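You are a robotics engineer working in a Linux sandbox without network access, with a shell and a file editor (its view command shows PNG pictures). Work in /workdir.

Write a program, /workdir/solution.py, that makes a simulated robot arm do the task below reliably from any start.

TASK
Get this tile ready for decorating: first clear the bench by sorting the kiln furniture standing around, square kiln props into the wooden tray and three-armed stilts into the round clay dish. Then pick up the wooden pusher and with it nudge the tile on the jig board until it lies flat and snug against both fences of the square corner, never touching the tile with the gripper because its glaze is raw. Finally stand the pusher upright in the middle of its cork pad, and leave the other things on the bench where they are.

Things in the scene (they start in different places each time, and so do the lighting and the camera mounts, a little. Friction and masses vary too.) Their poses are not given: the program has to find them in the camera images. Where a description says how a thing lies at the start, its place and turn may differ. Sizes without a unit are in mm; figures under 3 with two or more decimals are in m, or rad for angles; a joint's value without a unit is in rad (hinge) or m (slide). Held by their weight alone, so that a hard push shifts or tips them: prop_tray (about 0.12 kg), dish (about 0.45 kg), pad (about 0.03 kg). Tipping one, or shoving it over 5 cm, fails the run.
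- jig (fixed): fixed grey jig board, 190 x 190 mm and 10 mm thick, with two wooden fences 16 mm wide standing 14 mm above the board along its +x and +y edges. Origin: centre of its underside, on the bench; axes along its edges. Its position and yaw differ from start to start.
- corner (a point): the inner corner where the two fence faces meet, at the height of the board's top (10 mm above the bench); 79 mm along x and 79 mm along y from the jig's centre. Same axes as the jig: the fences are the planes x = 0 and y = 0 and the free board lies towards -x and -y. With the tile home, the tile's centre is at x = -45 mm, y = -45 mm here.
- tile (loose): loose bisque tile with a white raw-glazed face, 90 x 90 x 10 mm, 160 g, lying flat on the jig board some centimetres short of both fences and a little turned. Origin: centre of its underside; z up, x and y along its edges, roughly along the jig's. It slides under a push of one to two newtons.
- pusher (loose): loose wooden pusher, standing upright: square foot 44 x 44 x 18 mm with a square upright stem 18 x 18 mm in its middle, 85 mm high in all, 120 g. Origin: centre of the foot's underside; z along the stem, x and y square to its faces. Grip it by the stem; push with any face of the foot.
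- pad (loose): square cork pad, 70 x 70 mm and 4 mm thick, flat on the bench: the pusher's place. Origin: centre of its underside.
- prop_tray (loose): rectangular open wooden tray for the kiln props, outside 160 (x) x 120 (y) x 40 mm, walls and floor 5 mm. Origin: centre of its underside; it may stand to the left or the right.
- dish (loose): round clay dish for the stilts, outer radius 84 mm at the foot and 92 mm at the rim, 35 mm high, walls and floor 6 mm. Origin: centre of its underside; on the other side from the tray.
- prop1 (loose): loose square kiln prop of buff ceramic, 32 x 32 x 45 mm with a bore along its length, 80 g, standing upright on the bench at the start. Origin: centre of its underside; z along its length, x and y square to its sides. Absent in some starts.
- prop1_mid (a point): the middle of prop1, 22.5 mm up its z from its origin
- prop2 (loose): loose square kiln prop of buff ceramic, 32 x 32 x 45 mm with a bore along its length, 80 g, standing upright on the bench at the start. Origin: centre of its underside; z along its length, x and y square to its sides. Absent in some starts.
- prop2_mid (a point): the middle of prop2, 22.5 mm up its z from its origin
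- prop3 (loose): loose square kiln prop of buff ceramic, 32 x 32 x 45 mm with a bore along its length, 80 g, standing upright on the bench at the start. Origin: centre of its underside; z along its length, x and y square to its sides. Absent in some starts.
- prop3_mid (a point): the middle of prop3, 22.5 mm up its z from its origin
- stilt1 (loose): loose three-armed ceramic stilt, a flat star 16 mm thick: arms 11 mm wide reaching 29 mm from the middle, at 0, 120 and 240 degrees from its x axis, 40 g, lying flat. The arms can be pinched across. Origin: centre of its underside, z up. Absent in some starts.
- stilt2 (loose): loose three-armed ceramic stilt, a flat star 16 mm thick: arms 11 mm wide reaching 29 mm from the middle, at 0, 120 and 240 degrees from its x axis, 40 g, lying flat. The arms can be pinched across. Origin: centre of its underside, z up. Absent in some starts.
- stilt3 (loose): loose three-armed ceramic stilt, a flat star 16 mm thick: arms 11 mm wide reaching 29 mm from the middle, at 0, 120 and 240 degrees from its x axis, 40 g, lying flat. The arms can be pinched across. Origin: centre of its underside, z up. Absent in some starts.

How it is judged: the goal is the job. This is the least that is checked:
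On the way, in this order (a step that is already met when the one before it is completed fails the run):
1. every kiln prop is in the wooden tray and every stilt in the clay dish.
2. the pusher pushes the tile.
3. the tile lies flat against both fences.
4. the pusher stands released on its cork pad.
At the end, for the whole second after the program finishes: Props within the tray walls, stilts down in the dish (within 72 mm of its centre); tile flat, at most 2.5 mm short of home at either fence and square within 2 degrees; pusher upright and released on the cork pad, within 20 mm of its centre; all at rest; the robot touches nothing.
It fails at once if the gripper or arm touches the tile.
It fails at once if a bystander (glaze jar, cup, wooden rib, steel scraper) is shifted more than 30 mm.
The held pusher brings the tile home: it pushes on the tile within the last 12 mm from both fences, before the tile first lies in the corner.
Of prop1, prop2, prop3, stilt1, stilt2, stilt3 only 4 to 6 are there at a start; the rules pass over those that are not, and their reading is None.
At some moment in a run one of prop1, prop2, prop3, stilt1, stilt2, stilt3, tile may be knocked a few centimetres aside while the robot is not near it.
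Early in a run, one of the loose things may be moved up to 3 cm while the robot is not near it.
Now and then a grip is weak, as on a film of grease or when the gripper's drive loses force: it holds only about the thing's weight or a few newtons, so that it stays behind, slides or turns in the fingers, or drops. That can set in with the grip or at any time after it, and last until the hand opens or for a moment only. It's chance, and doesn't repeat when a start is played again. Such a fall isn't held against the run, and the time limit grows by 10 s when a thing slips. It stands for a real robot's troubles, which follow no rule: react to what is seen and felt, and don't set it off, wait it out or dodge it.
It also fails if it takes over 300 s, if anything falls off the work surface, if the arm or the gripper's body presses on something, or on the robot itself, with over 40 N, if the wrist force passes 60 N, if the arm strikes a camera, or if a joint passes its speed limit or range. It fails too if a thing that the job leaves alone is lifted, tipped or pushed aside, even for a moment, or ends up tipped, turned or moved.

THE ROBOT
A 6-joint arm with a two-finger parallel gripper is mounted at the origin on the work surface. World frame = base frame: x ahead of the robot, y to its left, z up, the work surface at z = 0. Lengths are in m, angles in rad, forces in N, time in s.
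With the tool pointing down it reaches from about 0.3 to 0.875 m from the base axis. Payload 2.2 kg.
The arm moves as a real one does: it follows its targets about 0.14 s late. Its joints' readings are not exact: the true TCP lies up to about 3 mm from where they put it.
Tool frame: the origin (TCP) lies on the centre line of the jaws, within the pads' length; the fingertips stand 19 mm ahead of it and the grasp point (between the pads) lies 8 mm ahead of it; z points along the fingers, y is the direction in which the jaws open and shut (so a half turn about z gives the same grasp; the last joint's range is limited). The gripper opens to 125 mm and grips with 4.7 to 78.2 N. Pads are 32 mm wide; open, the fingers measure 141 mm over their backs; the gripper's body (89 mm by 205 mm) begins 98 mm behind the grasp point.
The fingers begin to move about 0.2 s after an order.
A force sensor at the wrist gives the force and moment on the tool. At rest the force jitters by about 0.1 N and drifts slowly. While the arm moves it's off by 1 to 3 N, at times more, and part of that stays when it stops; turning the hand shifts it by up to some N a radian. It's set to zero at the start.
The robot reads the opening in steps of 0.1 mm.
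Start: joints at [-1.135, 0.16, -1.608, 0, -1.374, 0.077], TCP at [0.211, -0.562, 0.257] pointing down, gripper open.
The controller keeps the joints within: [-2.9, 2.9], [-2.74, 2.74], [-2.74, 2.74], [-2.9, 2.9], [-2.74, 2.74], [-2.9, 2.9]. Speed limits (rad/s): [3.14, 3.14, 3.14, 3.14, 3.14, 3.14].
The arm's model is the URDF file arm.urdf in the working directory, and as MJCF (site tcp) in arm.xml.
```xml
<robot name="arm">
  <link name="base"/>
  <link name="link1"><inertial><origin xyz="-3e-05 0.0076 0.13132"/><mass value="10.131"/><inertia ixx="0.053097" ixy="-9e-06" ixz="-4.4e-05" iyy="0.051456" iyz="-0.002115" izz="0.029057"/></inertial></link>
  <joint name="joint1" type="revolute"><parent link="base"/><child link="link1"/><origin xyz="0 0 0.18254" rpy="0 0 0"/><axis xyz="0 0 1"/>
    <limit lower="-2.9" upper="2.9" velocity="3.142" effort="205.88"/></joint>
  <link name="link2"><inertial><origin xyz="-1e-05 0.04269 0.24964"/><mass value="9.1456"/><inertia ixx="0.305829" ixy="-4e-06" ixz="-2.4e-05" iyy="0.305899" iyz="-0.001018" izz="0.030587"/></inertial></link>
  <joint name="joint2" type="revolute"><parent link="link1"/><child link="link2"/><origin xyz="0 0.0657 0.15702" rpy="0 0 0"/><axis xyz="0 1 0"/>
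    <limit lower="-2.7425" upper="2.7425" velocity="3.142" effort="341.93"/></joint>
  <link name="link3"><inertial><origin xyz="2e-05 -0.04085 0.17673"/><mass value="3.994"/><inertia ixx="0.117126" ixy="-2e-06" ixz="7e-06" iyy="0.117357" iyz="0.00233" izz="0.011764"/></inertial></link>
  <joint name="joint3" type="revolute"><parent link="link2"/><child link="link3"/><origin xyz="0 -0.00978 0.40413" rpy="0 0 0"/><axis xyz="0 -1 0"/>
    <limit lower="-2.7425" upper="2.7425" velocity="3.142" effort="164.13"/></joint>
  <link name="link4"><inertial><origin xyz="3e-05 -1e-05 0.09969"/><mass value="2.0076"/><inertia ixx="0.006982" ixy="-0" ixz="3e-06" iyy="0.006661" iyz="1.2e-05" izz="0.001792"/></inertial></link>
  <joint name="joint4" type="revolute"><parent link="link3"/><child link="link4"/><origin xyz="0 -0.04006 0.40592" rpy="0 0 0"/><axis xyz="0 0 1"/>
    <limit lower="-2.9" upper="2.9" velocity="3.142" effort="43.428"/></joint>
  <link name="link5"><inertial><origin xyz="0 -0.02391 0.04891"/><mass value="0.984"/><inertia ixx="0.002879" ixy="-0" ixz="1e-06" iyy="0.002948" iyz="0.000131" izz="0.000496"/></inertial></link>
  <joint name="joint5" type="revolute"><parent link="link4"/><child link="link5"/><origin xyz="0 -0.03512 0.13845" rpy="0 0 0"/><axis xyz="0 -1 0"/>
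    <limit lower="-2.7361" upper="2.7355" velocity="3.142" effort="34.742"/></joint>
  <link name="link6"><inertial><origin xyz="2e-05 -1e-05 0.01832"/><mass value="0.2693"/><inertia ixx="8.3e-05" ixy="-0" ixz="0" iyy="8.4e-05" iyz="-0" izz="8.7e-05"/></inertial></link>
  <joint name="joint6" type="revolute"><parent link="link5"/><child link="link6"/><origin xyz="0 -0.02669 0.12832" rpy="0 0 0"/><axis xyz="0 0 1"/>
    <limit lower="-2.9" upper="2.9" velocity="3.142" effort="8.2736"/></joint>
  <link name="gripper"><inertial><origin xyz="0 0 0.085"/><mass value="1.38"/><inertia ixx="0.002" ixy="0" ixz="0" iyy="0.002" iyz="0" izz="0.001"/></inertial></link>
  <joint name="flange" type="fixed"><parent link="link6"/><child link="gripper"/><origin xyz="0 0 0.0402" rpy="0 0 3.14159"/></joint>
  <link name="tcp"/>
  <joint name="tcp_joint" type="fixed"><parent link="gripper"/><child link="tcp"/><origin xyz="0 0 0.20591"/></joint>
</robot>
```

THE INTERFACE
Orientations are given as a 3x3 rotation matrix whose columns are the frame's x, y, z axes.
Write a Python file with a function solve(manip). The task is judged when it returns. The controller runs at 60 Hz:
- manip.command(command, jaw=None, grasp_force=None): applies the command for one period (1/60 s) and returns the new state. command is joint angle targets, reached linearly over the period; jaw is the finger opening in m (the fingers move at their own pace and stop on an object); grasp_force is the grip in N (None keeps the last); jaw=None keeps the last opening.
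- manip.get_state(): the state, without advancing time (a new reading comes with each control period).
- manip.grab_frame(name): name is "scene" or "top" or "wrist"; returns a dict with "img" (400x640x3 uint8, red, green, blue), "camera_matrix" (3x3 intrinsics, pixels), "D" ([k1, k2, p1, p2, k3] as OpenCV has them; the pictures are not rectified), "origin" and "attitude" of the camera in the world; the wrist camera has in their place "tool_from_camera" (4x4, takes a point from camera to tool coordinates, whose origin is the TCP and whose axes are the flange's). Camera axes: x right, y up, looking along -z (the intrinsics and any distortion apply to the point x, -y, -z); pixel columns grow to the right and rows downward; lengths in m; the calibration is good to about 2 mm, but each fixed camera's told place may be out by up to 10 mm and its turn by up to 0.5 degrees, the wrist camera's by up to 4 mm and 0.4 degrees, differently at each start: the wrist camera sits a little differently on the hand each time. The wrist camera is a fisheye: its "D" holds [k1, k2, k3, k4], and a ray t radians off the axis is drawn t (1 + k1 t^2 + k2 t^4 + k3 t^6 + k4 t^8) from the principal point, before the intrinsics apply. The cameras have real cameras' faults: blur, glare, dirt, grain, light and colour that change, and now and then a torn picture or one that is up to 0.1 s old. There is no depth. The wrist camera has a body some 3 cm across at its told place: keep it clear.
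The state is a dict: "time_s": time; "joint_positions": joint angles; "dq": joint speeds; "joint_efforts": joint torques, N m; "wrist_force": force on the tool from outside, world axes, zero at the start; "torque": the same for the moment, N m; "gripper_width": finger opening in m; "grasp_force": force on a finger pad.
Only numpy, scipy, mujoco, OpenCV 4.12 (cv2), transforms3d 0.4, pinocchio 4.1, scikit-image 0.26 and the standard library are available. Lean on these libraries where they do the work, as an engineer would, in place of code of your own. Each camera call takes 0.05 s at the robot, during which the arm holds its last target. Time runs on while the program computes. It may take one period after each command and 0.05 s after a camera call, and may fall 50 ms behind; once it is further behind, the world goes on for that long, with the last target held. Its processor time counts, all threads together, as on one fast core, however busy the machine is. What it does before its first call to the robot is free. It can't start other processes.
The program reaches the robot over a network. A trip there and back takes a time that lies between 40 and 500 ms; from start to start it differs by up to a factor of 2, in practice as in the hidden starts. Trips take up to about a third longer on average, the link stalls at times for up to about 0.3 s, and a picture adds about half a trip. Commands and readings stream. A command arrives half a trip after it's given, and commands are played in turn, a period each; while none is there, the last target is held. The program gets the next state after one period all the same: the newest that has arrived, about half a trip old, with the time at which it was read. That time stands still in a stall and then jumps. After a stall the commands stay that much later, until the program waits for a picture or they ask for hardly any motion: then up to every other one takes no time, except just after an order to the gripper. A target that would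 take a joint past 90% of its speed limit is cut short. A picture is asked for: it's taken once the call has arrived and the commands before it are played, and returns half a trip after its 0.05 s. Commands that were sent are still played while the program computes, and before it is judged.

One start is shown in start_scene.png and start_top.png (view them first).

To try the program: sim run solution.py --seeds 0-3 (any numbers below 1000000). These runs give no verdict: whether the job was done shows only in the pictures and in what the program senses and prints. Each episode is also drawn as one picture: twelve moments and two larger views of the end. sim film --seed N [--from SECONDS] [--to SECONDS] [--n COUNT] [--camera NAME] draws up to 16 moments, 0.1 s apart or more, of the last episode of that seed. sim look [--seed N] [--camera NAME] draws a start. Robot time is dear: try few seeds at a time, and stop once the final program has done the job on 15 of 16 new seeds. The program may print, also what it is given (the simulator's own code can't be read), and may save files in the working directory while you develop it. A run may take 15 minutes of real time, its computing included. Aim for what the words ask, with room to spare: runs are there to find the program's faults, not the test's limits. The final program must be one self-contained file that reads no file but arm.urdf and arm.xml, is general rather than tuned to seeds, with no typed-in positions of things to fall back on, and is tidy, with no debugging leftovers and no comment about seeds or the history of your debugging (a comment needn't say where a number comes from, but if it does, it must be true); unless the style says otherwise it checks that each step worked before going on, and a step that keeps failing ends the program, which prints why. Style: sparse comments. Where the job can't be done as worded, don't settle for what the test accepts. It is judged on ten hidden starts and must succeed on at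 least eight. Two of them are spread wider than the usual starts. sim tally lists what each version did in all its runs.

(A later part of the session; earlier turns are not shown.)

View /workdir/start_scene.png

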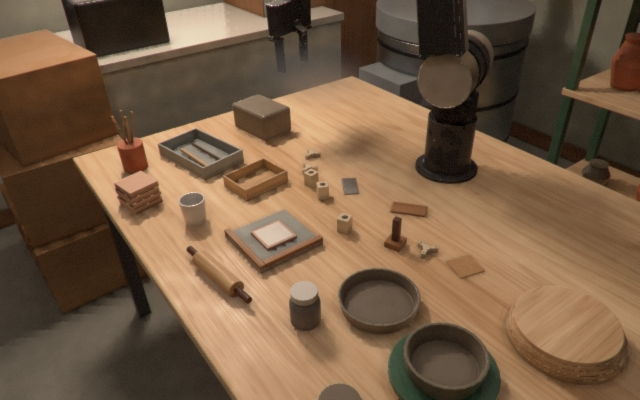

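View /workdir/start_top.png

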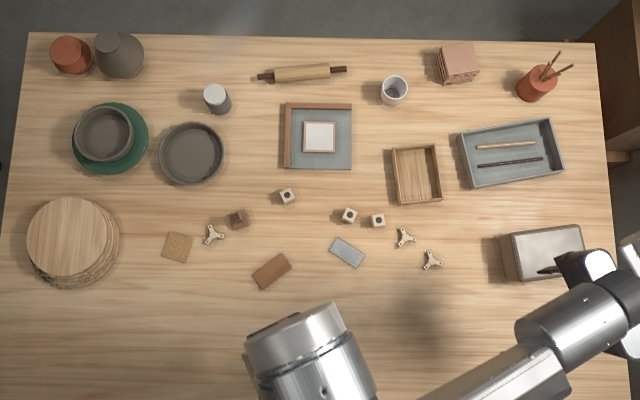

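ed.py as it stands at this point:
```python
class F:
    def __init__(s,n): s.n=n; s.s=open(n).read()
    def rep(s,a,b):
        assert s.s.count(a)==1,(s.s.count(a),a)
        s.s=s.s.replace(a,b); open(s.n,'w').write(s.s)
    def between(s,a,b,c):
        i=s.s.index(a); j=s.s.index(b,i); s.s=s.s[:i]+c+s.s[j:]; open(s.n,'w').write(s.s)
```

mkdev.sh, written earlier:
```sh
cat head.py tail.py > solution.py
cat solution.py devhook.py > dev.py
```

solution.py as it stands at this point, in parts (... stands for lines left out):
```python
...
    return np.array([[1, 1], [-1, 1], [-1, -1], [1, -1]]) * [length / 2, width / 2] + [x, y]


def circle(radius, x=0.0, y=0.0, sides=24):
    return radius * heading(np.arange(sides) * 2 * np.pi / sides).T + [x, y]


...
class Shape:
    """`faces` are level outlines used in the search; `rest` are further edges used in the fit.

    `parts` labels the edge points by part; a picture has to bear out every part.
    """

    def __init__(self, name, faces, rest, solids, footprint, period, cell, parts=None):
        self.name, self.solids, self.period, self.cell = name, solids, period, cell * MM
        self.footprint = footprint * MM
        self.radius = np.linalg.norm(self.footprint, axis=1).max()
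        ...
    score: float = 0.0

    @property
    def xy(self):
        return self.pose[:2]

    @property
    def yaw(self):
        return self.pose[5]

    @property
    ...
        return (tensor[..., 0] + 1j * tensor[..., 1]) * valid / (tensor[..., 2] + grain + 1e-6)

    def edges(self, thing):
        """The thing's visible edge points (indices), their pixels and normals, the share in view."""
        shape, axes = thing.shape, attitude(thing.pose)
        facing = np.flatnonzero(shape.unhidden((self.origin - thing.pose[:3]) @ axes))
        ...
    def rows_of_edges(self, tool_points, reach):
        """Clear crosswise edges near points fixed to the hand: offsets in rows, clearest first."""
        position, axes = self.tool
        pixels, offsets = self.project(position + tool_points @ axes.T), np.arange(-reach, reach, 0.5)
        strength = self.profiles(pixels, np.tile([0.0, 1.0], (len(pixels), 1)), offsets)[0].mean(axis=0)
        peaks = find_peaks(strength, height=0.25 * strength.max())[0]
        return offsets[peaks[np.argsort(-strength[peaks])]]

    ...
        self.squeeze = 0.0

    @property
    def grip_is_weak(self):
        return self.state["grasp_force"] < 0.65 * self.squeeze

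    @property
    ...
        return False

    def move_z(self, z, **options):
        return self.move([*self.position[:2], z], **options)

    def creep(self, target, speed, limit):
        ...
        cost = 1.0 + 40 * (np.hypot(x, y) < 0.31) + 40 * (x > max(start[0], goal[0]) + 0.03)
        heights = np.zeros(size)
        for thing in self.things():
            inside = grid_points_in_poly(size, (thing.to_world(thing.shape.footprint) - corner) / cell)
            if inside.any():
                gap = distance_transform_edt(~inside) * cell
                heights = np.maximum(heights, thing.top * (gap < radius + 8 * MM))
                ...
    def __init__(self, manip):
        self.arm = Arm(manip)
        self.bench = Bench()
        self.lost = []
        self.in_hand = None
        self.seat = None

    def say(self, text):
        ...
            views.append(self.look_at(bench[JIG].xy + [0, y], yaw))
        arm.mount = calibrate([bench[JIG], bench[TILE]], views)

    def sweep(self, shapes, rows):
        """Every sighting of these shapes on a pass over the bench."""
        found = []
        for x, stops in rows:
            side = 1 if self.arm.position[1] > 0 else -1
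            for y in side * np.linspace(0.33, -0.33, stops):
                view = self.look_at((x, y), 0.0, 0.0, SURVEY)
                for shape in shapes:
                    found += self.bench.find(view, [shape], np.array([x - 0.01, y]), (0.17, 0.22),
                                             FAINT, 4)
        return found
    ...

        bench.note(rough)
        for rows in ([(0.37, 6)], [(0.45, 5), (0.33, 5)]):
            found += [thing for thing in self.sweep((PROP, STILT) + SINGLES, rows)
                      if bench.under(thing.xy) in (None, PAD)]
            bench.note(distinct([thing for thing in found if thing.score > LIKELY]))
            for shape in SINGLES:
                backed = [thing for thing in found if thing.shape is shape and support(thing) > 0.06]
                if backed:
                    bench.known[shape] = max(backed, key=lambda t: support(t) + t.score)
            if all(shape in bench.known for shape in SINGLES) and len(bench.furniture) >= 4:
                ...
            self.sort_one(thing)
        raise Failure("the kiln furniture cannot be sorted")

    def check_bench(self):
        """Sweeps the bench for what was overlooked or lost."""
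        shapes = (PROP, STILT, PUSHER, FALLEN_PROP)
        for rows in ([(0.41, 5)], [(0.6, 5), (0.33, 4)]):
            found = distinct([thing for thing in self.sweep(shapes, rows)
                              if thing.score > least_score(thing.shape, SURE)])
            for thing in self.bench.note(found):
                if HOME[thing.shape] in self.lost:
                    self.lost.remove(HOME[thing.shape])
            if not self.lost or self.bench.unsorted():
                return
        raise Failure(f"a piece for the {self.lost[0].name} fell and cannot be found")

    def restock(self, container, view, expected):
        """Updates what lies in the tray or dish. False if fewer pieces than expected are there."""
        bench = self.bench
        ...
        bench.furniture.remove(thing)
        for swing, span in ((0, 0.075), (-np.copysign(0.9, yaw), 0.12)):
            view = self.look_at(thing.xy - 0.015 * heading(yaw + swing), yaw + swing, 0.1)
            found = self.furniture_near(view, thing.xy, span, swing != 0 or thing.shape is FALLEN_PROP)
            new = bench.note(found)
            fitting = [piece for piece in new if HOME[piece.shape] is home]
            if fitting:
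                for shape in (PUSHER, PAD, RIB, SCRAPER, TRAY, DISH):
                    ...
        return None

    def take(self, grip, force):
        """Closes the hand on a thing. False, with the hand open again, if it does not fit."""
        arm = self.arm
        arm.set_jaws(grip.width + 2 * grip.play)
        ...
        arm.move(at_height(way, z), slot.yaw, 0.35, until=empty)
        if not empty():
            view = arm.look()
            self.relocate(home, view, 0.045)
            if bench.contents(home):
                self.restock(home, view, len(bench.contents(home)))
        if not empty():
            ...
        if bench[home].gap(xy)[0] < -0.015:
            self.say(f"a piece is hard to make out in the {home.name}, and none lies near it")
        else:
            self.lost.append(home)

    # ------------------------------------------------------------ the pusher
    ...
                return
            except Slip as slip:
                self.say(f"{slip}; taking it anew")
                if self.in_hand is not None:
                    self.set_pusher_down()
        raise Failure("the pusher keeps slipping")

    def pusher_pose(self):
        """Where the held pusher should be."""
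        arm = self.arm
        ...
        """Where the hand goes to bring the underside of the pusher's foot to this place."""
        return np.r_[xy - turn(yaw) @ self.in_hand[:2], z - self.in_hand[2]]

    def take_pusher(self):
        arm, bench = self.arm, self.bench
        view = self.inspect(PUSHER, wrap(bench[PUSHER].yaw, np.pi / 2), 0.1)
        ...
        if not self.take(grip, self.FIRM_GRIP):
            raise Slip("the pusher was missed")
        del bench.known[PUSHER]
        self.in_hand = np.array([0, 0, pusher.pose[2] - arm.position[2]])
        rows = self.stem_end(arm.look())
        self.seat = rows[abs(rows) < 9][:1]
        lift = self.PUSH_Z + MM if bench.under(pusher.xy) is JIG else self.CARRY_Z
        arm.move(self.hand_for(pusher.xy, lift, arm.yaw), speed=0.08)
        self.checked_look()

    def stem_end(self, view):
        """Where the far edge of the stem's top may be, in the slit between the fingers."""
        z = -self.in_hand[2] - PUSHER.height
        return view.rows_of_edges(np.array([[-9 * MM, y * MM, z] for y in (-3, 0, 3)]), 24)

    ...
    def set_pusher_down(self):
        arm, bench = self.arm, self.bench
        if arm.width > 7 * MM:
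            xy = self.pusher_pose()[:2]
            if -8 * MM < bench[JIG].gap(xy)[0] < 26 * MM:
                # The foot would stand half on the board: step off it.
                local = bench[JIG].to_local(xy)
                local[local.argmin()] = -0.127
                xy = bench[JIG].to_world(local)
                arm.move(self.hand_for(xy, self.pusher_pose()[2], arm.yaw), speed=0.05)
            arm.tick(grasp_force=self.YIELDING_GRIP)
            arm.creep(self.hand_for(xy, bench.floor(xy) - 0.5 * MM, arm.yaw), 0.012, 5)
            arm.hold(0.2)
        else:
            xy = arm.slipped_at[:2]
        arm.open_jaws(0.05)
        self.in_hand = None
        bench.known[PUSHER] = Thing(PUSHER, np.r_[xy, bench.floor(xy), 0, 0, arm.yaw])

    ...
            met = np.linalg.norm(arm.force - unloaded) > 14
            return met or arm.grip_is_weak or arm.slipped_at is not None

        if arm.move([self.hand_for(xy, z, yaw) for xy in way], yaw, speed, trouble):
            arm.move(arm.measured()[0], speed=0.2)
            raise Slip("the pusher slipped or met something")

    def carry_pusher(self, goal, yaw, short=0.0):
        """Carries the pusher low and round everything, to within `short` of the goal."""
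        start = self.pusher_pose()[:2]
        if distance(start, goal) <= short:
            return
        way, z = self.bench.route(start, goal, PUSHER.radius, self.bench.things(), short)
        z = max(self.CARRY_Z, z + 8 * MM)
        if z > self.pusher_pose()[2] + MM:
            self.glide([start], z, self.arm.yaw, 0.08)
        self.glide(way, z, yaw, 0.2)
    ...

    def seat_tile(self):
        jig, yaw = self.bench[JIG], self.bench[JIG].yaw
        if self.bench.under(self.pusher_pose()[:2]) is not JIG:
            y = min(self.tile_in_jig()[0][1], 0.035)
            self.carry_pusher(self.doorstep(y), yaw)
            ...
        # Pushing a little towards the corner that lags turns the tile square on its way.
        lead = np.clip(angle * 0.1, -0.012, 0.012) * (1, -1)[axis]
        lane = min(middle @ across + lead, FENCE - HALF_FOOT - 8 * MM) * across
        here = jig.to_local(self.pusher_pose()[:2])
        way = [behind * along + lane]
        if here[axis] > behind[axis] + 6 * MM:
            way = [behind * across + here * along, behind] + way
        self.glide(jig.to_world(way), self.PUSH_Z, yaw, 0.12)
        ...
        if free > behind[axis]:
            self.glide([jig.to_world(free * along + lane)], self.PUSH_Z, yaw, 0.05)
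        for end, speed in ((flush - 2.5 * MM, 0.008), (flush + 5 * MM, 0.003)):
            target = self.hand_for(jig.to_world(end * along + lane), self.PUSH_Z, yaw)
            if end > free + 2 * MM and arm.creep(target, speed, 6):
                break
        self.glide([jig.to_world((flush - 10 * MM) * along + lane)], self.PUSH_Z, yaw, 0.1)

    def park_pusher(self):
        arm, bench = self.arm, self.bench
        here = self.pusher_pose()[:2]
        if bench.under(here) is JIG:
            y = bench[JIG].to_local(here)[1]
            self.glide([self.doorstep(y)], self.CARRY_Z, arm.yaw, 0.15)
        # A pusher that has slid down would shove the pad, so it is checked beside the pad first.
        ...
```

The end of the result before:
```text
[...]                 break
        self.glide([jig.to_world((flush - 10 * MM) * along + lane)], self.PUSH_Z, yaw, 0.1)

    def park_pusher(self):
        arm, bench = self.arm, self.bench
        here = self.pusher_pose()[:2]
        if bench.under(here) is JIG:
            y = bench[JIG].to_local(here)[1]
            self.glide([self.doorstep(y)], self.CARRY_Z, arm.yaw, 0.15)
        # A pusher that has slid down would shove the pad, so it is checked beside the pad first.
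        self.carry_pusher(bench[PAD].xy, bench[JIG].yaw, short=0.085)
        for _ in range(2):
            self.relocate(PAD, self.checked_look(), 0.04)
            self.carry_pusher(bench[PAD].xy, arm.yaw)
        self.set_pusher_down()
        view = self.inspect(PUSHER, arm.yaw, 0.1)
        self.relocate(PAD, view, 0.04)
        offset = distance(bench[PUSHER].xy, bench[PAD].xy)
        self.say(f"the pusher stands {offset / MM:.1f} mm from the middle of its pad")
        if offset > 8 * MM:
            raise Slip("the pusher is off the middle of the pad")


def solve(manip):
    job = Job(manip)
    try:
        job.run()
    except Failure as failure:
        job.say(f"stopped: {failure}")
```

```bash
cd /workdir; python - <<'E'
from ed import F
h=F('head.py'); t=F('tail.py')
h.rep("self.name, self.solids, self.period, self.cell = name, solids, period, cell * MM","self.name, self.solids, self.cell = name, solids, cell * MM")
h.rep('''def circle(radius, x=0.0, y=0.0, sides=24):
    return radius * heading(np.arange(sides) * 2 * np.pi / sides).T + [x, y]''','''def circle(radius, x=0.0, corners=24):
    return radius * heading(np.arange(corners) * 2 * np.pi / corners).T + [x, 0]''')
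h.rep("sides=6","corners=6")
h.rep('''"""The thing's visible edge points (indices), their pixels and normals, the share in view."""''','''"""Indices, pixels and normals of the visible edge points, and the share in view."""''')
h.between("        pixels, offsets = self.project(position + tool","        peaks = find_peaks",'''        pixels = self.project(position + tool_points @ axes.T)
        normals, offsets = np.tile([0.0, 1.0], (len(pixels), 1)), np.arange(-reach, reach, 0.5)
        strength = self.profiles(pixels, normals, offsets)[0].mean(axis=0)
''')
h.rep('''    `parts` labels the edge points by part; a picture has to bear out every part.
''','''    `solids` hide edges, `period` is the turn after which the shape repeats, and `cell` is the
    search's grid step. `parts` labels the edge points; a picture has to bear out every part.
''')
t.rep('''            inside = grid_points_in_poly(size, (thing.to_world(thing.shape.footprint) - corner) / cell)
''','''            outline = (thing.to_world(thing.shape.footprint) - corner) / cell
            inside = grid_points_in_poly(size, outline)
''')
t.rep('''                backed = [thing for thing in found if thing.shape is shape and support(thing) > 0.06]
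''','''                backed = [t for t in found if t.shape is shape and support(t) > 0.06]
''')
t.rep('''            found = self.furniture_near(view, thing.xy, span, swing != 0 or thing.shape is FALLEN_PROP)
            new = bench.note(found)
''','''            fallen = swing != 0 or thing.shape is FALLEN_PROP
            new = bench.note(self.furniture_near(view, thing.xy, span, fallen))
''')
# survey coverage
t.rep("def sweep(self, shapes, rows):","def sweep(self, shapes, rows, opening):")
t.rep("np.linspace(0.33, -0.33, stops)","np.linspace(0.35, -0.35, stops)")
t.rep("self.look_at((x, y), 0.0, 0.0, SURVEY)","self.look_at((x, y), 0.0, opening, SURVEY)")
t.rep("(0.17, 0.22),","(0.19, 0.24),")
t.rep("self.sweep((PROP, STILT) + SINGLES, rows)","self.sweep((PROP, STILT) + SINGLES, rows, 0.0)")
t.between('''    def check_bench''','''    def restock''','''    def check_bench(self):
        """Sweeps the bench, with the fingers elsewhere in the picture, for what is left or lost."""
        bench = self.bench
        for rows in ([(0.42, 6)], [(0.6, 5), (0.33, 5)]):
            found = self.sweep((PROP, STILT, PUSHER, FALLEN_PROP), rows, Arm.WIDE)
            bench.note(distinct([t for t in found if t.score > least_score(t.shape, SURE)]))
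            short = [home for home, count in self.due.items() if len(bench.contents(home)) < count]
            if bench.unsorted() or not short:
                return
        raise Failure(f"a piece for the {short[0].name} fell and cannot be found")

''')
t.rep("        self.lost = []\n","        self.due = {}\n")
t.rep("            self.lost.append(home)","            self.due[home] = 1 + sum(HOME[thing.shape] is home for thing in bench.furniture)")
t.rep('''            self.relocate(home, view, 0.045)
''','''            if not self.relocate(home, view, 0.06):
                view = self.inspect(home, arm.yaw, opening=None)
''')
# the held pusher
t.rep("        self.in_hand = None\n        self.seat","        self.foot_drop = None\n        self.seat")
t.rep("if self.in_hand is not None","if self.foot_drop is not None")
t.between("    def pusher_pose","    def take_pusher",'''    def hand_for(self, xy, z):
        """Where the hand goes to bring the underside of the held pusher's foot to this place."""
        return np.r_[xy, z + self.foot_drop]

''')
t.rep("self.in_hand = np.array([0, 0, pusher.pose[2] - arm.position[2]])","self.foot_drop = arm.position[2] - pusher.pose[2]")
t.rep("self.hand_for(pusher.xy, lift, arm.yaw)","self.hand_for(pusher.xy, lift)")
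t.rep("z = -self.in_hand[2] - PUSHER.height","z = self.foot_drop - PUSHER.height")
t.rep("self.hand_for(xy, self.pusher_pose()[2], arm.yaw)","[*xy, arm.position[2]]")
t.rep("self.hand_for(xy, bench.floor(xy) - 0.5 * MM, arm.yaw)","self.hand_for(xy, bench.floor(xy) - 0.5 * MM)")
t.rep("        self.in_hand = None\n","        self.foot_drop = None\n")
t.rep("self.hand_for(xy, z, yaw) for","self.hand_for(xy, z) for")
t.rep("if z > self.pusher_pose()[2] + MM:","if z + self.foot_drop > self.arm.position[2] + MM:")
t.rep("lane), self.PUSH_Z, yaw)\n            if end","lane), self.PUSH_Z)\n            if end")
t.rep("            xy = self.pusher_pose()[:2]","            xy = arm.xy")
t.rep("start = self.pusher_pose()[:2]","start = self.arm.xy")
t.rep("self.bench.under(self.pusher_pose()[:2])","self.bench.under(self.arm.xy)")
t.rep("jig.to_local(self.pusher_pose()[:2])","jig.to_local(arm.xy)")
t.rep('''        here = self.pusher_pose()[:2]
        if bench.under(here) is JIG:
            y = bench[JIG].to_local(here)[1]''','''        if bench.under(arm.xy) is JIG:
            y = bench[JIG].to_local(arm.xy)[1]''')
t.rep('''    @property
    def grip_is_weak''','''    @property
    def xy(self):
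        return self.position[:2]

    @property
    def grip_is_weak''')
t.rep("self.move([*self.position[:2], z]","self.move([*self.xy, z]")
t.rep("behind[axis] + 6 * MM","behind[axis] + 10 * MM")
t.rep('''        self.glide([jig.to_world((flush - 10 * MM) * along + lane)], self.PUSH_Z, yaw, 0.1)''','''        back = min(jig.to_local(arm.xy)[axis], flush) - 10 * MM
        self.glide([jig.to_world(back * along + lane)], self.PUSH_Z, yaw, 0.1)''')
t.rep('''Closes the hand on a thing. False, with the hand open again, if it does not fit.''','''Closes the hand on a thing. False, with the hand open again, if it gets no good hold.''')
E
sh mkdev.sh; awk 'length>100{print FILENAME": "FNR}' solution.py; grep -n "in_hand\|pusher_pose\|self.lost" solution.py; python -c "
import numpy as np
from skimage.measure import approximate_polygon as a
print(a(np.array([[1,2]]),1.5), a(np.array([[1,2],[1,3]]),1.5))"; sed -n 365,955p solution.py
```

```text
[[1 2]] [[1 2]
 [1 3]]

        for reach in (4, 3, 2):
            match = self.matches(fitted, reach)
            if match is None:
                break
            step = least_squares(residuals, np.zeros(len(free)), method="lm", ftol=1e-2).x
            fitted.pose[free] += step / stiffness
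        fitted.score = self.score(fitted)
        return fitted

    def rows_of_edges(self, tool_points, reach):
        """Clear crosswise edges near points fixed to the hand: offsets in rows, clearest first."""
        position, axes = self.tool
        pixels = self.project(position + tool_points @ axes.T)
        normals, offsets = np.tile([0.0, 1.0], (len(pixels), 1)), np.arange(-reach, reach, 0.5)
        strength = self.profiles(pixels, normals, offsets)[0].mean(axis=0)
        peaks = find_peaks(strength, height=0.25 * strength.max())[0]
        return offsets[peaks[np.argsort(-strength[peaks])]]

    def search(self, shape, centre, span, z=0.0, count=3):
        """The best fits of a shape standing at height z within `span` of `centre`, best first."""
        cell, half = shape.cell, int(shape.radius / shape.cell) + 2
        cells = np.ceil(np.broadcast_to(span, 2) / cell).astype(int)
        size = tuple(int(n) for n in 2 * (cells + half) + 1)
        response = 0
        for level, templates in shape.templates.items():
            field = self.level_edges(z + level, centre - (cells + half) * cell, size, cell)
            response += fftconvolve(field[None], templates, "valid", axes=(1, 2)).real
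        peaks = peak_local_max(response.max(axis=0), min_distance=max(2, int(6 * MM / cell)),
                               threshold_abs=0.2, num_peaks=count, exclude_border=False)
        found = []
        for row, column in peaks:
            x, y = centre + ([column, row] - cells) * cell
            yaw = shape.yaws[response[:, row, column].argmax()]
            found.append(self.fit(Thing(shape, np.array([x, y, z, 0, 0, yaw]))))
        return sorted(found, key=lambda thing: -thing.score)


def distinct(things):
    """Drops each thing whose middle lies on a better-scored one."""
    kept = []
    for thing in sorted(things, key=lambda thing: -thing.score):
        if all(min(other.gap(thing.xy)[0], thing.gap(other.xy)[0]) > 6 * MM for other in kept):
            kept.append(thing)
    return kept


def calibrate(things, views):
    """The correction of the wrist camera's mount that makes the views of still things agree."""
    mount_spread = np.array([3 * MM] * 3 + [0.004, 0.004, 0.008])
    pose_spread = np.array([0.01, 0.01, 0.1])
    starts = np.array([thing.pose[FLAT] for thing in things])
    state = np.zeros(6 + starts.size)
    sightings = [(view, thing, view.fit(found, [0, 1, 2, 5])) for view in views for thing in things
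                 for found in view.search(thing.shape, thing.xy, 0.02, thing.pose[2], 2)[:1]]

    def residuals(values):
        for view in views:
            view.remount(values[:6] * mount_spread)
        for thing, pose in zip(things, starts + values[6:].reshape(-1, 3) * pose_spread):
            thing.pose[FLAT] = pose
        misfits = [view.misfit(thing.pose, match) for view, thing, match in matches if match]
        return np.concatenate(misfits + [np.tile(values[:6], 8) / 2, values[6:] / 10])

    for _ in range(3):
        matches = [(view, thing, view.matches(seen, 2)) for view, thing, seen in sightings
                   if seen.score > 0.5]
        state = least_squares(residuals, state, loss="soft_l1", f_scale=0.5).x
        residuals(state)
        sightings = [(view, thing, view.fit(thing)) for view, thing, _ in sightings]
    return state[:6] * mount_spread


# ---------------------------------------------------------------- arm

class Arm:
    """Moves the downward-pointing hand, works the jaws and takes pictures."""

    JOINT_SPEED = 1.3
    WIDE = 0.125

    def __init__(self, manip):
        self.model = mujoco.MjModel.from_xml_path("arm.xml")
        self.data = mujoco.MjData(self.model)
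        self.manip = manip
        self.state = manip.get_state()
        self.q = np.array(self.state["joint_positions"])
        self.position, axes = self.forward(self.q)
        self.yaw = np.arctan2(axes[1, 0], axes[0, 0])
        self.mount = np.zeros(6)
        self.gripped_width = None
        self.slipped_at = None
        self.squeeze = 0.0

    @property
    def xy(self):
        return self.position[:2]

    @property
    def grip_is_weak(self):
        return self.state["grasp_force"] < 0.65 * self.squeeze

    @property
    def width(self):
        return self.state["gripper_width"]

    @property
    def force(self):
        return np.array(self.state["wrist_force"])

    def forward(self, q):
        self.data.qpos[:] = q
        mujoco.mj_kinematics(self.model, self.data)
        site = self.data.site("tcp")
        return site.xpos.copy(), site.xmat.reshape(3, 3).copy()

    def measured(self):
        return self.forward(self.state["joint_positions"])

    def inverse(self, position, yaw, q):
        axes = Rotation.from_euler("xz", [np.pi, yaw]).as_matrix()
        jacobian = np.zeros((6, 6))
        for _ in range(40):
            now, now_axes = self.forward(q)
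            error = np.r_[position - now, Rotation.from_matrix(axes @ now_axes.T).as_rotvec()]
            if abs(error).max() < 1e-5:
                if (abs(q) < self.model.jnt_range[:, 1] - 0.05).all():
                    return q
                break
            mujoco.mj_comPos(self.model, self.data)
            mujoco.mj_jacSite(self.model, self.data, jacobian[:3], jacobian[3:], 0)
            step = np.linalg.solve(jacobian, error)
            q = q + step / max(1, abs(step).max() / 0.4)
        raise Failure(f"the hand cannot reach {np.round(position, 3)}")

    def tick(self, **gripper):
        self.state = self.manip.command(self.q, **gripper)
        if self.gripped_width is not None and self.slipped_at is None:
            if abs(self.width - self.gripped_width) > 3 * MM:
                self.slipped_at = self.measured()[0]

    def hold(self, seconds):
        for _ in range(round(seconds * RATE)):
            self.tick()

    def settle(self):
        """Waits until the readings show the arm at its target."""
        for _ in range(2 * RATE):
            self.tick()
            arrived = np.linalg.norm(self.measured()[0] - self.position) < 1 * MM
            if arrived and abs(np.array(self.state["dq"])).max() < 0.02:
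                return

    def move(self, waypoints, yaw=None, speed=0.45, until=None):
        """Follows the waypoints smoothly. True if `until` stopped it short."""
        path = np.vstack([self.position, waypoints])
        yaws = self.yaw, self.yaw if yaw is None else yaw
        run = np.r_[0, np.cumsum(np.linalg.norm(np.diff(path, axis=0), axis=1) + 1e-9)]
        halfway = self.inverse((path[0] + path[-1]) / 2, np.mean(yaws), self.q)
        swing = abs(self.inverse(path[-1], yaws[1], halfway) - self.q).max()
        seconds = 1.5 * max(run[-1] / speed, swing / self.JOINT_SPEED, 0.9 * run[-1] ** 0.5, 0.1)
        phase = np.clip(np.arange(-6, seconds * RATE + 7) / (seconds * RATE), 0, 1)
        share = phase ** 2 * (3 - 2 * phase)
        track = [np.interp(share * run[-1], run, axis) for axis in path.T]
        track = gaussian_filter1d(np.array(track + [np.interp(share, [0, 1], yaws)]), 2.5,
                                  mode="nearest", truncate=2.4)
        for *position, self.yaw in track.T:
            self.position = np.array(position)
            self.q = self.inverse(self.position, self.yaw, self.q)
            self.tick()
            if until and until():
                return True
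        return False

    def move_z(self, z, **options):
        return self.move([*self.xy, z], **options)

    def creep(self, target, speed, limit):
        """Moves slowly towards the target until that takes `limit` newtons. True if it did."""
        self.settle()
        start, unloaded = self.position, self.force
        length = np.linalg.norm(target - start)
        direction = (target - start) / length

        def blocked():
            return (unloaded - self.force) @ direction > limit

        for share in np.linspace(0, 1, int(length / speed * RATE) + 2):
            self.position = start + share * (target - start)
            self.q = self.inverse(self.position, self.yaw, self.q)
            self.tick()
            if blocked():
                return True
        return False

    def set_jaws(self, opening):
        self.gripped_width = None
        self.tick(jaw=opening)

    def open_jaws(self, opening):
        self.set_jaws(opening)
        for _ in range(3 * RATE):
            if abs(self.width - opening) < 1.5 * MM:
                return
            self.tick()

    def close_jaws(self, force):
        """Closes until the fingers stand still, and returns the opening."""
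        opening, steady = self.width, 0
        self.tick(jaw=0.0, grasp_force=force)
        for _ in range(4 * RATE):
            before = self.state
            self.tick()
            if self.state["time_s"] > before["time_s"]:
                still = abs(self.width - before["gripper_width"]) < 0.15 * MM
                steady = steady + 1 if still and self.width < opening - 2 * MM else 0
            if steady >= 12:
                break
        self.gripped_width, self.slipped_at, self.squeeze = self.width, None, force
        return self.width

    def look(self):
        self.hold(0.3)
        frame = self.manip.grab_frame("wrist")
        self.tick()
        return View(frame, self.measured(), self.width, self.mount)


# ---------------------------------------------------------------- the bench

HOVER, SURVEY = 0.15, 0.23
FAINT, LIKELY, SURE = 0.33, 0.43, 0.50
SINGLES = PUSHER, PAD, RIB, SCRAPER
HOME = {PROP: TRAY, FALLEN_PROP: TRAY, STILT: DISH}
FLOOR = {TRAY: TRAY_FLOOR, DISH: DISH_FLOOR, JIG: BOARD_TOP, PAD: PAD_TOP}
WALL = {TRAY: 5 * MM, DISH: 13 * MM}
FENCE, HALF_TILE, HALF_FOOT = 79 * MM, 45 * MM, 22 * MM


@dataclass
class Grip:
    xy: np.ndarray
    yaw: float
    width: float
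    tips: float
    play: float

    def fingers(self):
        """The outlines of the opened fingers."""
        inner = self.width / 2 + self.play
        points = [[x, side * y] for side in (-1, 1) for y in (inner, inner + 9 * MM)
                  for x in np.linspace(-16 * MM, 16 * MM, 5)]
        return points @ turn(self.yaw).T + self.xy


def least_score(shape, usual):
    """A fallen prop is a plain small rectangle, which much else resembles."""
    return usual + 0.06 * (shape is FALLEN_PROP)


def wrist_yaw(yaw, xy):
    """Of the two turns of the hand that give the same grasp, the one facing away from the base."""
    outward = np.arctan2(xy[1], xy[0])
    return outward + wrap(yaw - outward, np.pi)


def grips(thing):
    """Ways to take a thing, each with a handicap in m of clearance."""
    # turn of the hand, grasp point, width, height of the fingertips, handicap
    quarter = np.pi / 2
    if thing.shape is STILT:
        arms = np.arange(3) * 2 * np.pi / 3
        # One pad on an arm's tip and the other in the notch opposite; or across an arm.
        ways = [(a + quarter, 6.7 * heading(a), 44.6, 4.5, 0) for a in arms]
        ways += [(a, 23 * heading(a), 11, 4.5, 4) for a in arms]
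    elif thing.shape is FALLEN_PROP:
        ways = [(0, (0, 0), 32, 10, 0), (quarter, (0, 0), 45, 10, 2)]
    elif thing.shape is PROP:
        ways = [(a, (0, 0), 32, 20, 0) for a in (0, quarter)]
    else:
        ways = [(a, (0, 0), 18, 30, 0) for a in (0, quarter)]
    for angle, point, width, tips, handicap in ways:
        xy = thing.to_world(np.array(point) * MM)
        for play, tight in ((11, 0), (5, 5)):
            yield (Grip(xy, wrist_yaw(thing.yaw + angle, xy), width * MM,
                        thing.pose[2] + tips * MM, play * MM), (handicap + tight) * MM)


class Bench:
    """What is known of the things on the bench."""

    def __init__(self):
        self.known = {}
        self.furniture = []

    def __getitem__(self, shape):
        return self.known[shape]

    def things(self):
        return list(self.known.values()) + self.furniture

    def under(self, xy):
        """The tray, dish, jig or pad at this place, if any."""
        for shape in FLOOR:
            if shape in self.known and self[shape].gap(xy)[0] < 0:
                return shape
        return None

    def floor(self, xy):
        return FLOOR.get(self.under(xy), 0.0)

    def unsorted(self):
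        return [thing for thing in self.furniture if self.under(thing.xy) is not HOME[thing.shape]]

    def contents(self, container):
        return [thing for thing in self.furniture if self.under(thing.xy) is container]

    def find(self, view, shapes, centre, span, least=SURE, count=3):
        """Things of these shapes near `centre`, each standing on whatever lies under it."""
        found = []
        for shape in shapes:
            z = self.floor(centre) if np.max(span) < 0.1 and shape not in FLOOR else 0.0
            for thing in view.search(shape, centre, span, z, count):
                floor = 0.0 if shape in FLOOR else self.floor(thing.xy)
                if floor != z:
                    ray = thing.pose[:3] + [0, 0, shape.height] - view.origin
                    thing.pose[:3] += ray * (floor - z) / ray[2]
                    thing = view.fit(thing)
                found.append(thing)
        return distinct([thing for thing in found if thing.score > least_score(thing.shape, least)])

    def note(self, found):
        """Takes fresh sightings of furniture in place of older ones; returns those that are new."""
        def same(a, b):
            return distance(a.xy, b.xy) < 22 * MM

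        found = [thing for thing in found if thing.shape in HOME]
        new = [thing for thing in found if not any(same(thing, old) for old in self.furniture)]
        self.furniture = found + [old for old in self.furniture
                                  if not any(same(thing, old) for thing in found)]
        return new

    def clearance(self, points, z, ignore=None):
        """The least distance from the points to anything that reaches up to about height z."""
        least = np.inf
        for thing in self.things():
            far = distance(thing.xy, points[0]) > thing.shape.radius + 0.12
            if thing is ignore or far or thing.top < z - 4 * MM:
                continue
            gap = thing.gap(points)
            if thing.shape in WALL:
                gap = np.maximum(gap, -gap - WALL[thing.shape])
            elif thing.shape is JIG and z > BOARD_TOP + 4 * MM:
                gap = np.maximum(gap, FENCE - thing.to_local(points).max(axis=1))
            least = min(least, gap.min())
        return least

    def best_grip(self, thing, yaw):
        """The grip with room for the fingers that needs the least turn from `yaw`, if any."""
        rated = []
        for grip, handicap in grips(thing):
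            room = self.clearance(grip.fingers(), grip.tips, thing)
            if room > 1.5 * MM:
                rated.append((min(room, 14 * MM) - handicap - MM * abs(grip.yaw - yaw), grip))
        return max(rated, key=lambda pair: pair[0])[1] if rated else None

    def route(self, start, goal, radius, avoid, short=0.0):
        """A way round the things to avoid, and the height of the tallest thing it passes over."""
        cell, corner, size = 0.005, np.array([0.1, -0.7]), (160, 280)
        x, y = np.indices(size) * cell + corner[:, None, None]
        cost = 1.0 + 40 * (np.hypot(x, y) < 0.31) + 40 * (x > max(start[0], goal[0]) + 0.03)
        heights = np.zeros(size)
        for thing in self.things():
            outline = (thing.to_world(thing.shape.footprint) - corner) / cell
            inside = grid_points_in_poly(size, outline)
            if inside.any():
                gap = distance_transform_edt(~inside) * cell
                heights = np.maximum(heights, thing.top * (gap < radius + 8 * MM))
                toll = (10 + 400 * thing.top) * (thing in avoid)
                cost += toll * np.clip((radius + 0.025 - gap) / 0.015, 0, 1)
        ends = [np.rint((xy - corner) / cell).astype(int) for xy in (start, goal)]
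        cells = np.array(route_through_array(cost, *ends)[0])
        cells = cells[:max(1, (np.linalg.norm(cells - ends[1], axis=1) * cell >= short).sum())]
        way = approximate_polygon(cells, 1.5) * cell + corner
        way = np.vstack([way[1:-1], way[-1] if short else goal])
        return way, heights[tuple(cells.T)].max()


# ---------------------------------------------------------------- the job

class Slip(Exception):
    """The pusher has moved in the fingers or left them."""


class Job:
    YIELDING_GRIP, LIGHT_GRIP, FIRM_GRIP = 7, 12, 40
    CARRY_Z, PUSH_Z = 18 * MM, 13.5 * MM
    SNUG, HOME_ENOUGH = (1.0 * MM, 0.9), (1.7 * MM, 1.4)

    def __init__(self, manip):
        self.arm = Arm(manip)
        self.bench = Bench()
        self.due = {}
        self.foot_drop = None
        self.seat = None

    def say(self, text):
        print(f"[{self.arm.state['time_s']:5.1f} s] {text}")

    def run(self):
        rough = self.overview()
        self.calibrate_wrist()
        self.survey(rough)
        self.sort_furniture()
        self.inspect(PAD)
        self.inspect_tile()
        for _ in range(3):
            self.with_pusher(self.seat_tile, self.park_pusher)
            self.check_containers()
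            if self.bench.unsorted():
                self.sort_furniture()
            self.inspect_tile()
            if self.tile_is_home(*self.HOME_ENOUGH):
                self.say("done: furniture sorted, tile home, pusher on its pad")
                return
        raise Failure("the tile does not stay in the corner")

    # ------------------------------------------------------------ looking

    def look_at(self, xy, yaw=None, opening=None, z=HOVER):
        arm = self.arm
        if arm.position[2] < HOVER - MM:
            arm.move_z(HOVER, speed=0.22)
        if opening is not None:
            arm.set_jaws(opening)
        arm.move([*xy, z], yaw)
        return arm.look()

    def relocate(self, shape, view, span=0.05):
        """Updates where a known thing is. False if the picture does not show it."""
        old = self.bench[shape]
        for thing in self.bench.find(view, [shape], old.xy, span, FAINT):
            if thing.score > SURE or distance(thing.xy, old.xy) < 4 * MM:
                self.bench.known[shape] = thing
                return True
        return False

    def inspect(self, shape, yaw=0.0, opening=Arm.WIDE):
        """Looks at a known thing from above, from other sides if need be."""
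        for attempt, swing in enumerate((0, 0.6, -0.6)):
            view = self.look_at(self.bench[shape].xy, yaw + swing, opening)
            if self.relocate(shape, view, 0.05 + 0.02 * attempt):
                return view
        raise Failure(f"the {shape.name} cannot be made out")

    def overview(self):
        """Finds jig, tray and dish with the fixed cameras. Returns rough sightings of the rest."""
        bench, fixtures, rough = self.bench, (JIG, TRAY, DISH), None
        for camera in ("top", "scene", "top", "scene"):
            unsure = [s for s in fixtures if s not in bench.known or bench[s].score < 0.65]
            if not unsure:
                break
            view = View(self.arm.manip.grab_frame(camera))
            for shape in unsure:
                found = bench.find(view, [shape], np.array([0.55, 0]), (0.22, 0.46), LIKELY)
                if found and (shape not in bench.known or found[0].score > bench[shape].score):
                    bench.known[shape] = found[0]
            if rough is None:
                rough = bench.find(view, (PROP, STILT) + SINGLES, np.array([0.39, 0]), (0.18, 0.44))
        for shape in fixtures:
            if shape not in bench.known:
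                raise Failure(f"no {shape.name} to be seen")
        return [thing for thing in rough if bench.under(thing.xy) is None]

    def calibrate_wrist(self):
        arm, bench = self.arm, self.bench
        views = [self.look_at(bench[JIG].xy - [0.04, 0.08], 0.0, Arm.WIDE, SURVEY + 0.02)]
        if not self.relocate(JIG, views[0]):
            views = [self.inspect(JIG)]
        if not self.find_tile(views[0]):
            self.inspect_tile()
        for yaw, y in ((-1.2, 0), (1.2, 0), (0, 0.06)):
            views.append(self.look_at(bench[JIG].xy + [0, y], yaw))
        arm.mount = calibrate([bench[JIG], bench[TILE]], views)

    def sweep(self, shapes, rows, opening):
        """Every sighting of these shapes on a pass over the bench."""
        found = []
        for x, stops in rows:
            side = 1 if self.arm.position[1] > 0 else -1
            for y in side * np.linspace(0.35, -0.35, stops):
                view = self.look_at((x, y), 0.0, opening, SURVEY)
                for shape in shapes:
                    found += self.bench.find(view, [shape], np.array([x - 0.01, y]), (0.19, 0.24),
                                             FAINT, 4)
        return found

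    def survey(self, rough):
        """Finds the furniture, and for each single thing the place that most pictures agree on."""
        bench, found = self.bench, []

        def support(thing):
            return sum((other.score - 0.3) ** 2 for other in found + rough
                       if other.shape is thing.shape and distance(other.xy, thing.xy) < 0.02)

        bench.note(rough)
        for rows in ([(0.37, 6)], [(0.45, 5), (0.33, 5)]):
            found += [thing for thing in self.sweep((PROP, STILT) + SINGLES, rows, 0.0)
                      if bench.under(thing.xy) in (None, PAD)]
            bench.note(distinct([thing for thing in found if thing.score > LIKELY]))
            for shape in SINGLES:
                backed = [t for t in found if t.shape is shape and support(t) > 0.06]
                if backed:
                    bench.known[shape] = max(backed, key=lambda t: support(t) + t.score)
            if all(shape in bench.known for shape in SINGLES) and len(bench.furniture) >= 4:
                break
        self.say("seen: " + ", ".join(thing.shape.name for thing in bench.things()))
        for shape in (PUSHER, PAD):
            if shape not in bench.known:
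                raise Failure(f"no {shape.name} to be seen")

    # ------------------------------------------------------------ sorting

    def furniture_near(self, view, xy, span, fallen=False):
        shapes = (PROP, STILT, PUSHER) + ((FALLEN_PROP,) if fallen else ())
        found = self.bench.find(view, shapes, xy, span, count=4)
        return [thing for thing in found if thing.shape in HOME]

    def sort_furniture(self):
        bench = self.bench
        for _ in range(24):
            for check in (self.check_containers, self.check_bench):
                if not bench.unsorted():
                    check()
            if not bench.unsorted():
                self.say(f"the bench is clear: {len(bench.contents(TRAY))} in the tray, "
                         f"{len(bench.contents(DISH))} in the dish")
                return
            thing = min(bench.unsorted(), key=lambda thing: distance(thing.xy, self.arm.position)
                        + (bench.best_grip(thing, 0.0) is None))
            self.sort_one(thing)
        raise Failure("the kiln furniture cannot be sorted")

    def check_bench(self):
        """Sweeps the bench, with the fingers elsewhere in the picture, for what is left or lost."""
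        bench = self.bench
        for rows in ([(0.42, 6)], [(0.6, 5), (0.33, 5)]):
            found = self.sweep((PROP, STILT, PUSHER, FALLEN_PROP), rows, Arm.WIDE)
            bench.note(distinct([t for t in found if t.score > least_score(t.shape, SURE)]))
            short = [home for home, count in self.due.items() if len(bench.contents(home)) < count]
            if bench.unsorted() or not short:
                return
        raise Failure(f"a piece for the {short[0].name} fell and cannot be found")

    def restock(self, container, view, expected):
        """Updates what lies in the tray or dish. False if fewer pieces than expected are there."""
        bench = self.bench
        found = self.furniture_near(view, bench[container].xy, 0.075, container is TRAY)
        bench.note(found)
        unseen = sorted((thing for thing in bench.contents(container) if thing not in found),
                        key=view.score)
        for thing in unseen[:max(0, len(bench.contents(container)) - expected)]:
            bench.furniture.remove(thing)
        return sum(bench.under(thing.xy) is container for thing in found) >= expected

    def check_containers(self):
        """Counts the pieces in tray and dish, and looks round for any that has got out."""
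        bench = self.bench
        for home in sorted(WALL, key=lambda shape: distance(bench[shape].xy, self.arm.position)):
            if not self.restock(home, self.inspect(home), len(bench.contents(home))):
                self.recover(home, bench[home].xy)

    def sight(self, thing):
        """A fresh close-up of a piece of furniture, or None if it is not about there."""
        bench, home = self.bench, HOME[thing.shape]
        grip = bench.best_grip(thing, self.arm.yaw)
        yaw = grip.yaw if grip else 0.0
        bench.furniture.remove(thing)
        for swing, span in ((0, 0.075), (-np.copysign(0.9, yaw), 0.12)):
            view = self.look_at(thing.xy - 0.015 * heading(yaw + swing), yaw + swing, 0.1)
            fallen = swing != 0 or thing.shape is FALLEN_PROP
            new = bench.note(self.furniture_near(view, thing.xy, span, fallen))
            fitting = [piece for piece in new if HOME[piece.shape] is home]
            if fitting:
                for shape in (PUSHER, PAD, RIB, SCRAPER, TRAY, DISH):
                    if shape in bench.known and bench[shape].gap(thing.xy)[0] < 0.08:
                        self.relocate(shape, view, 0.04)
                return min(fitting, key=lambda piece: distance(piece.xy, thing.xy))
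        return None

    def take(self, grip, force):
```

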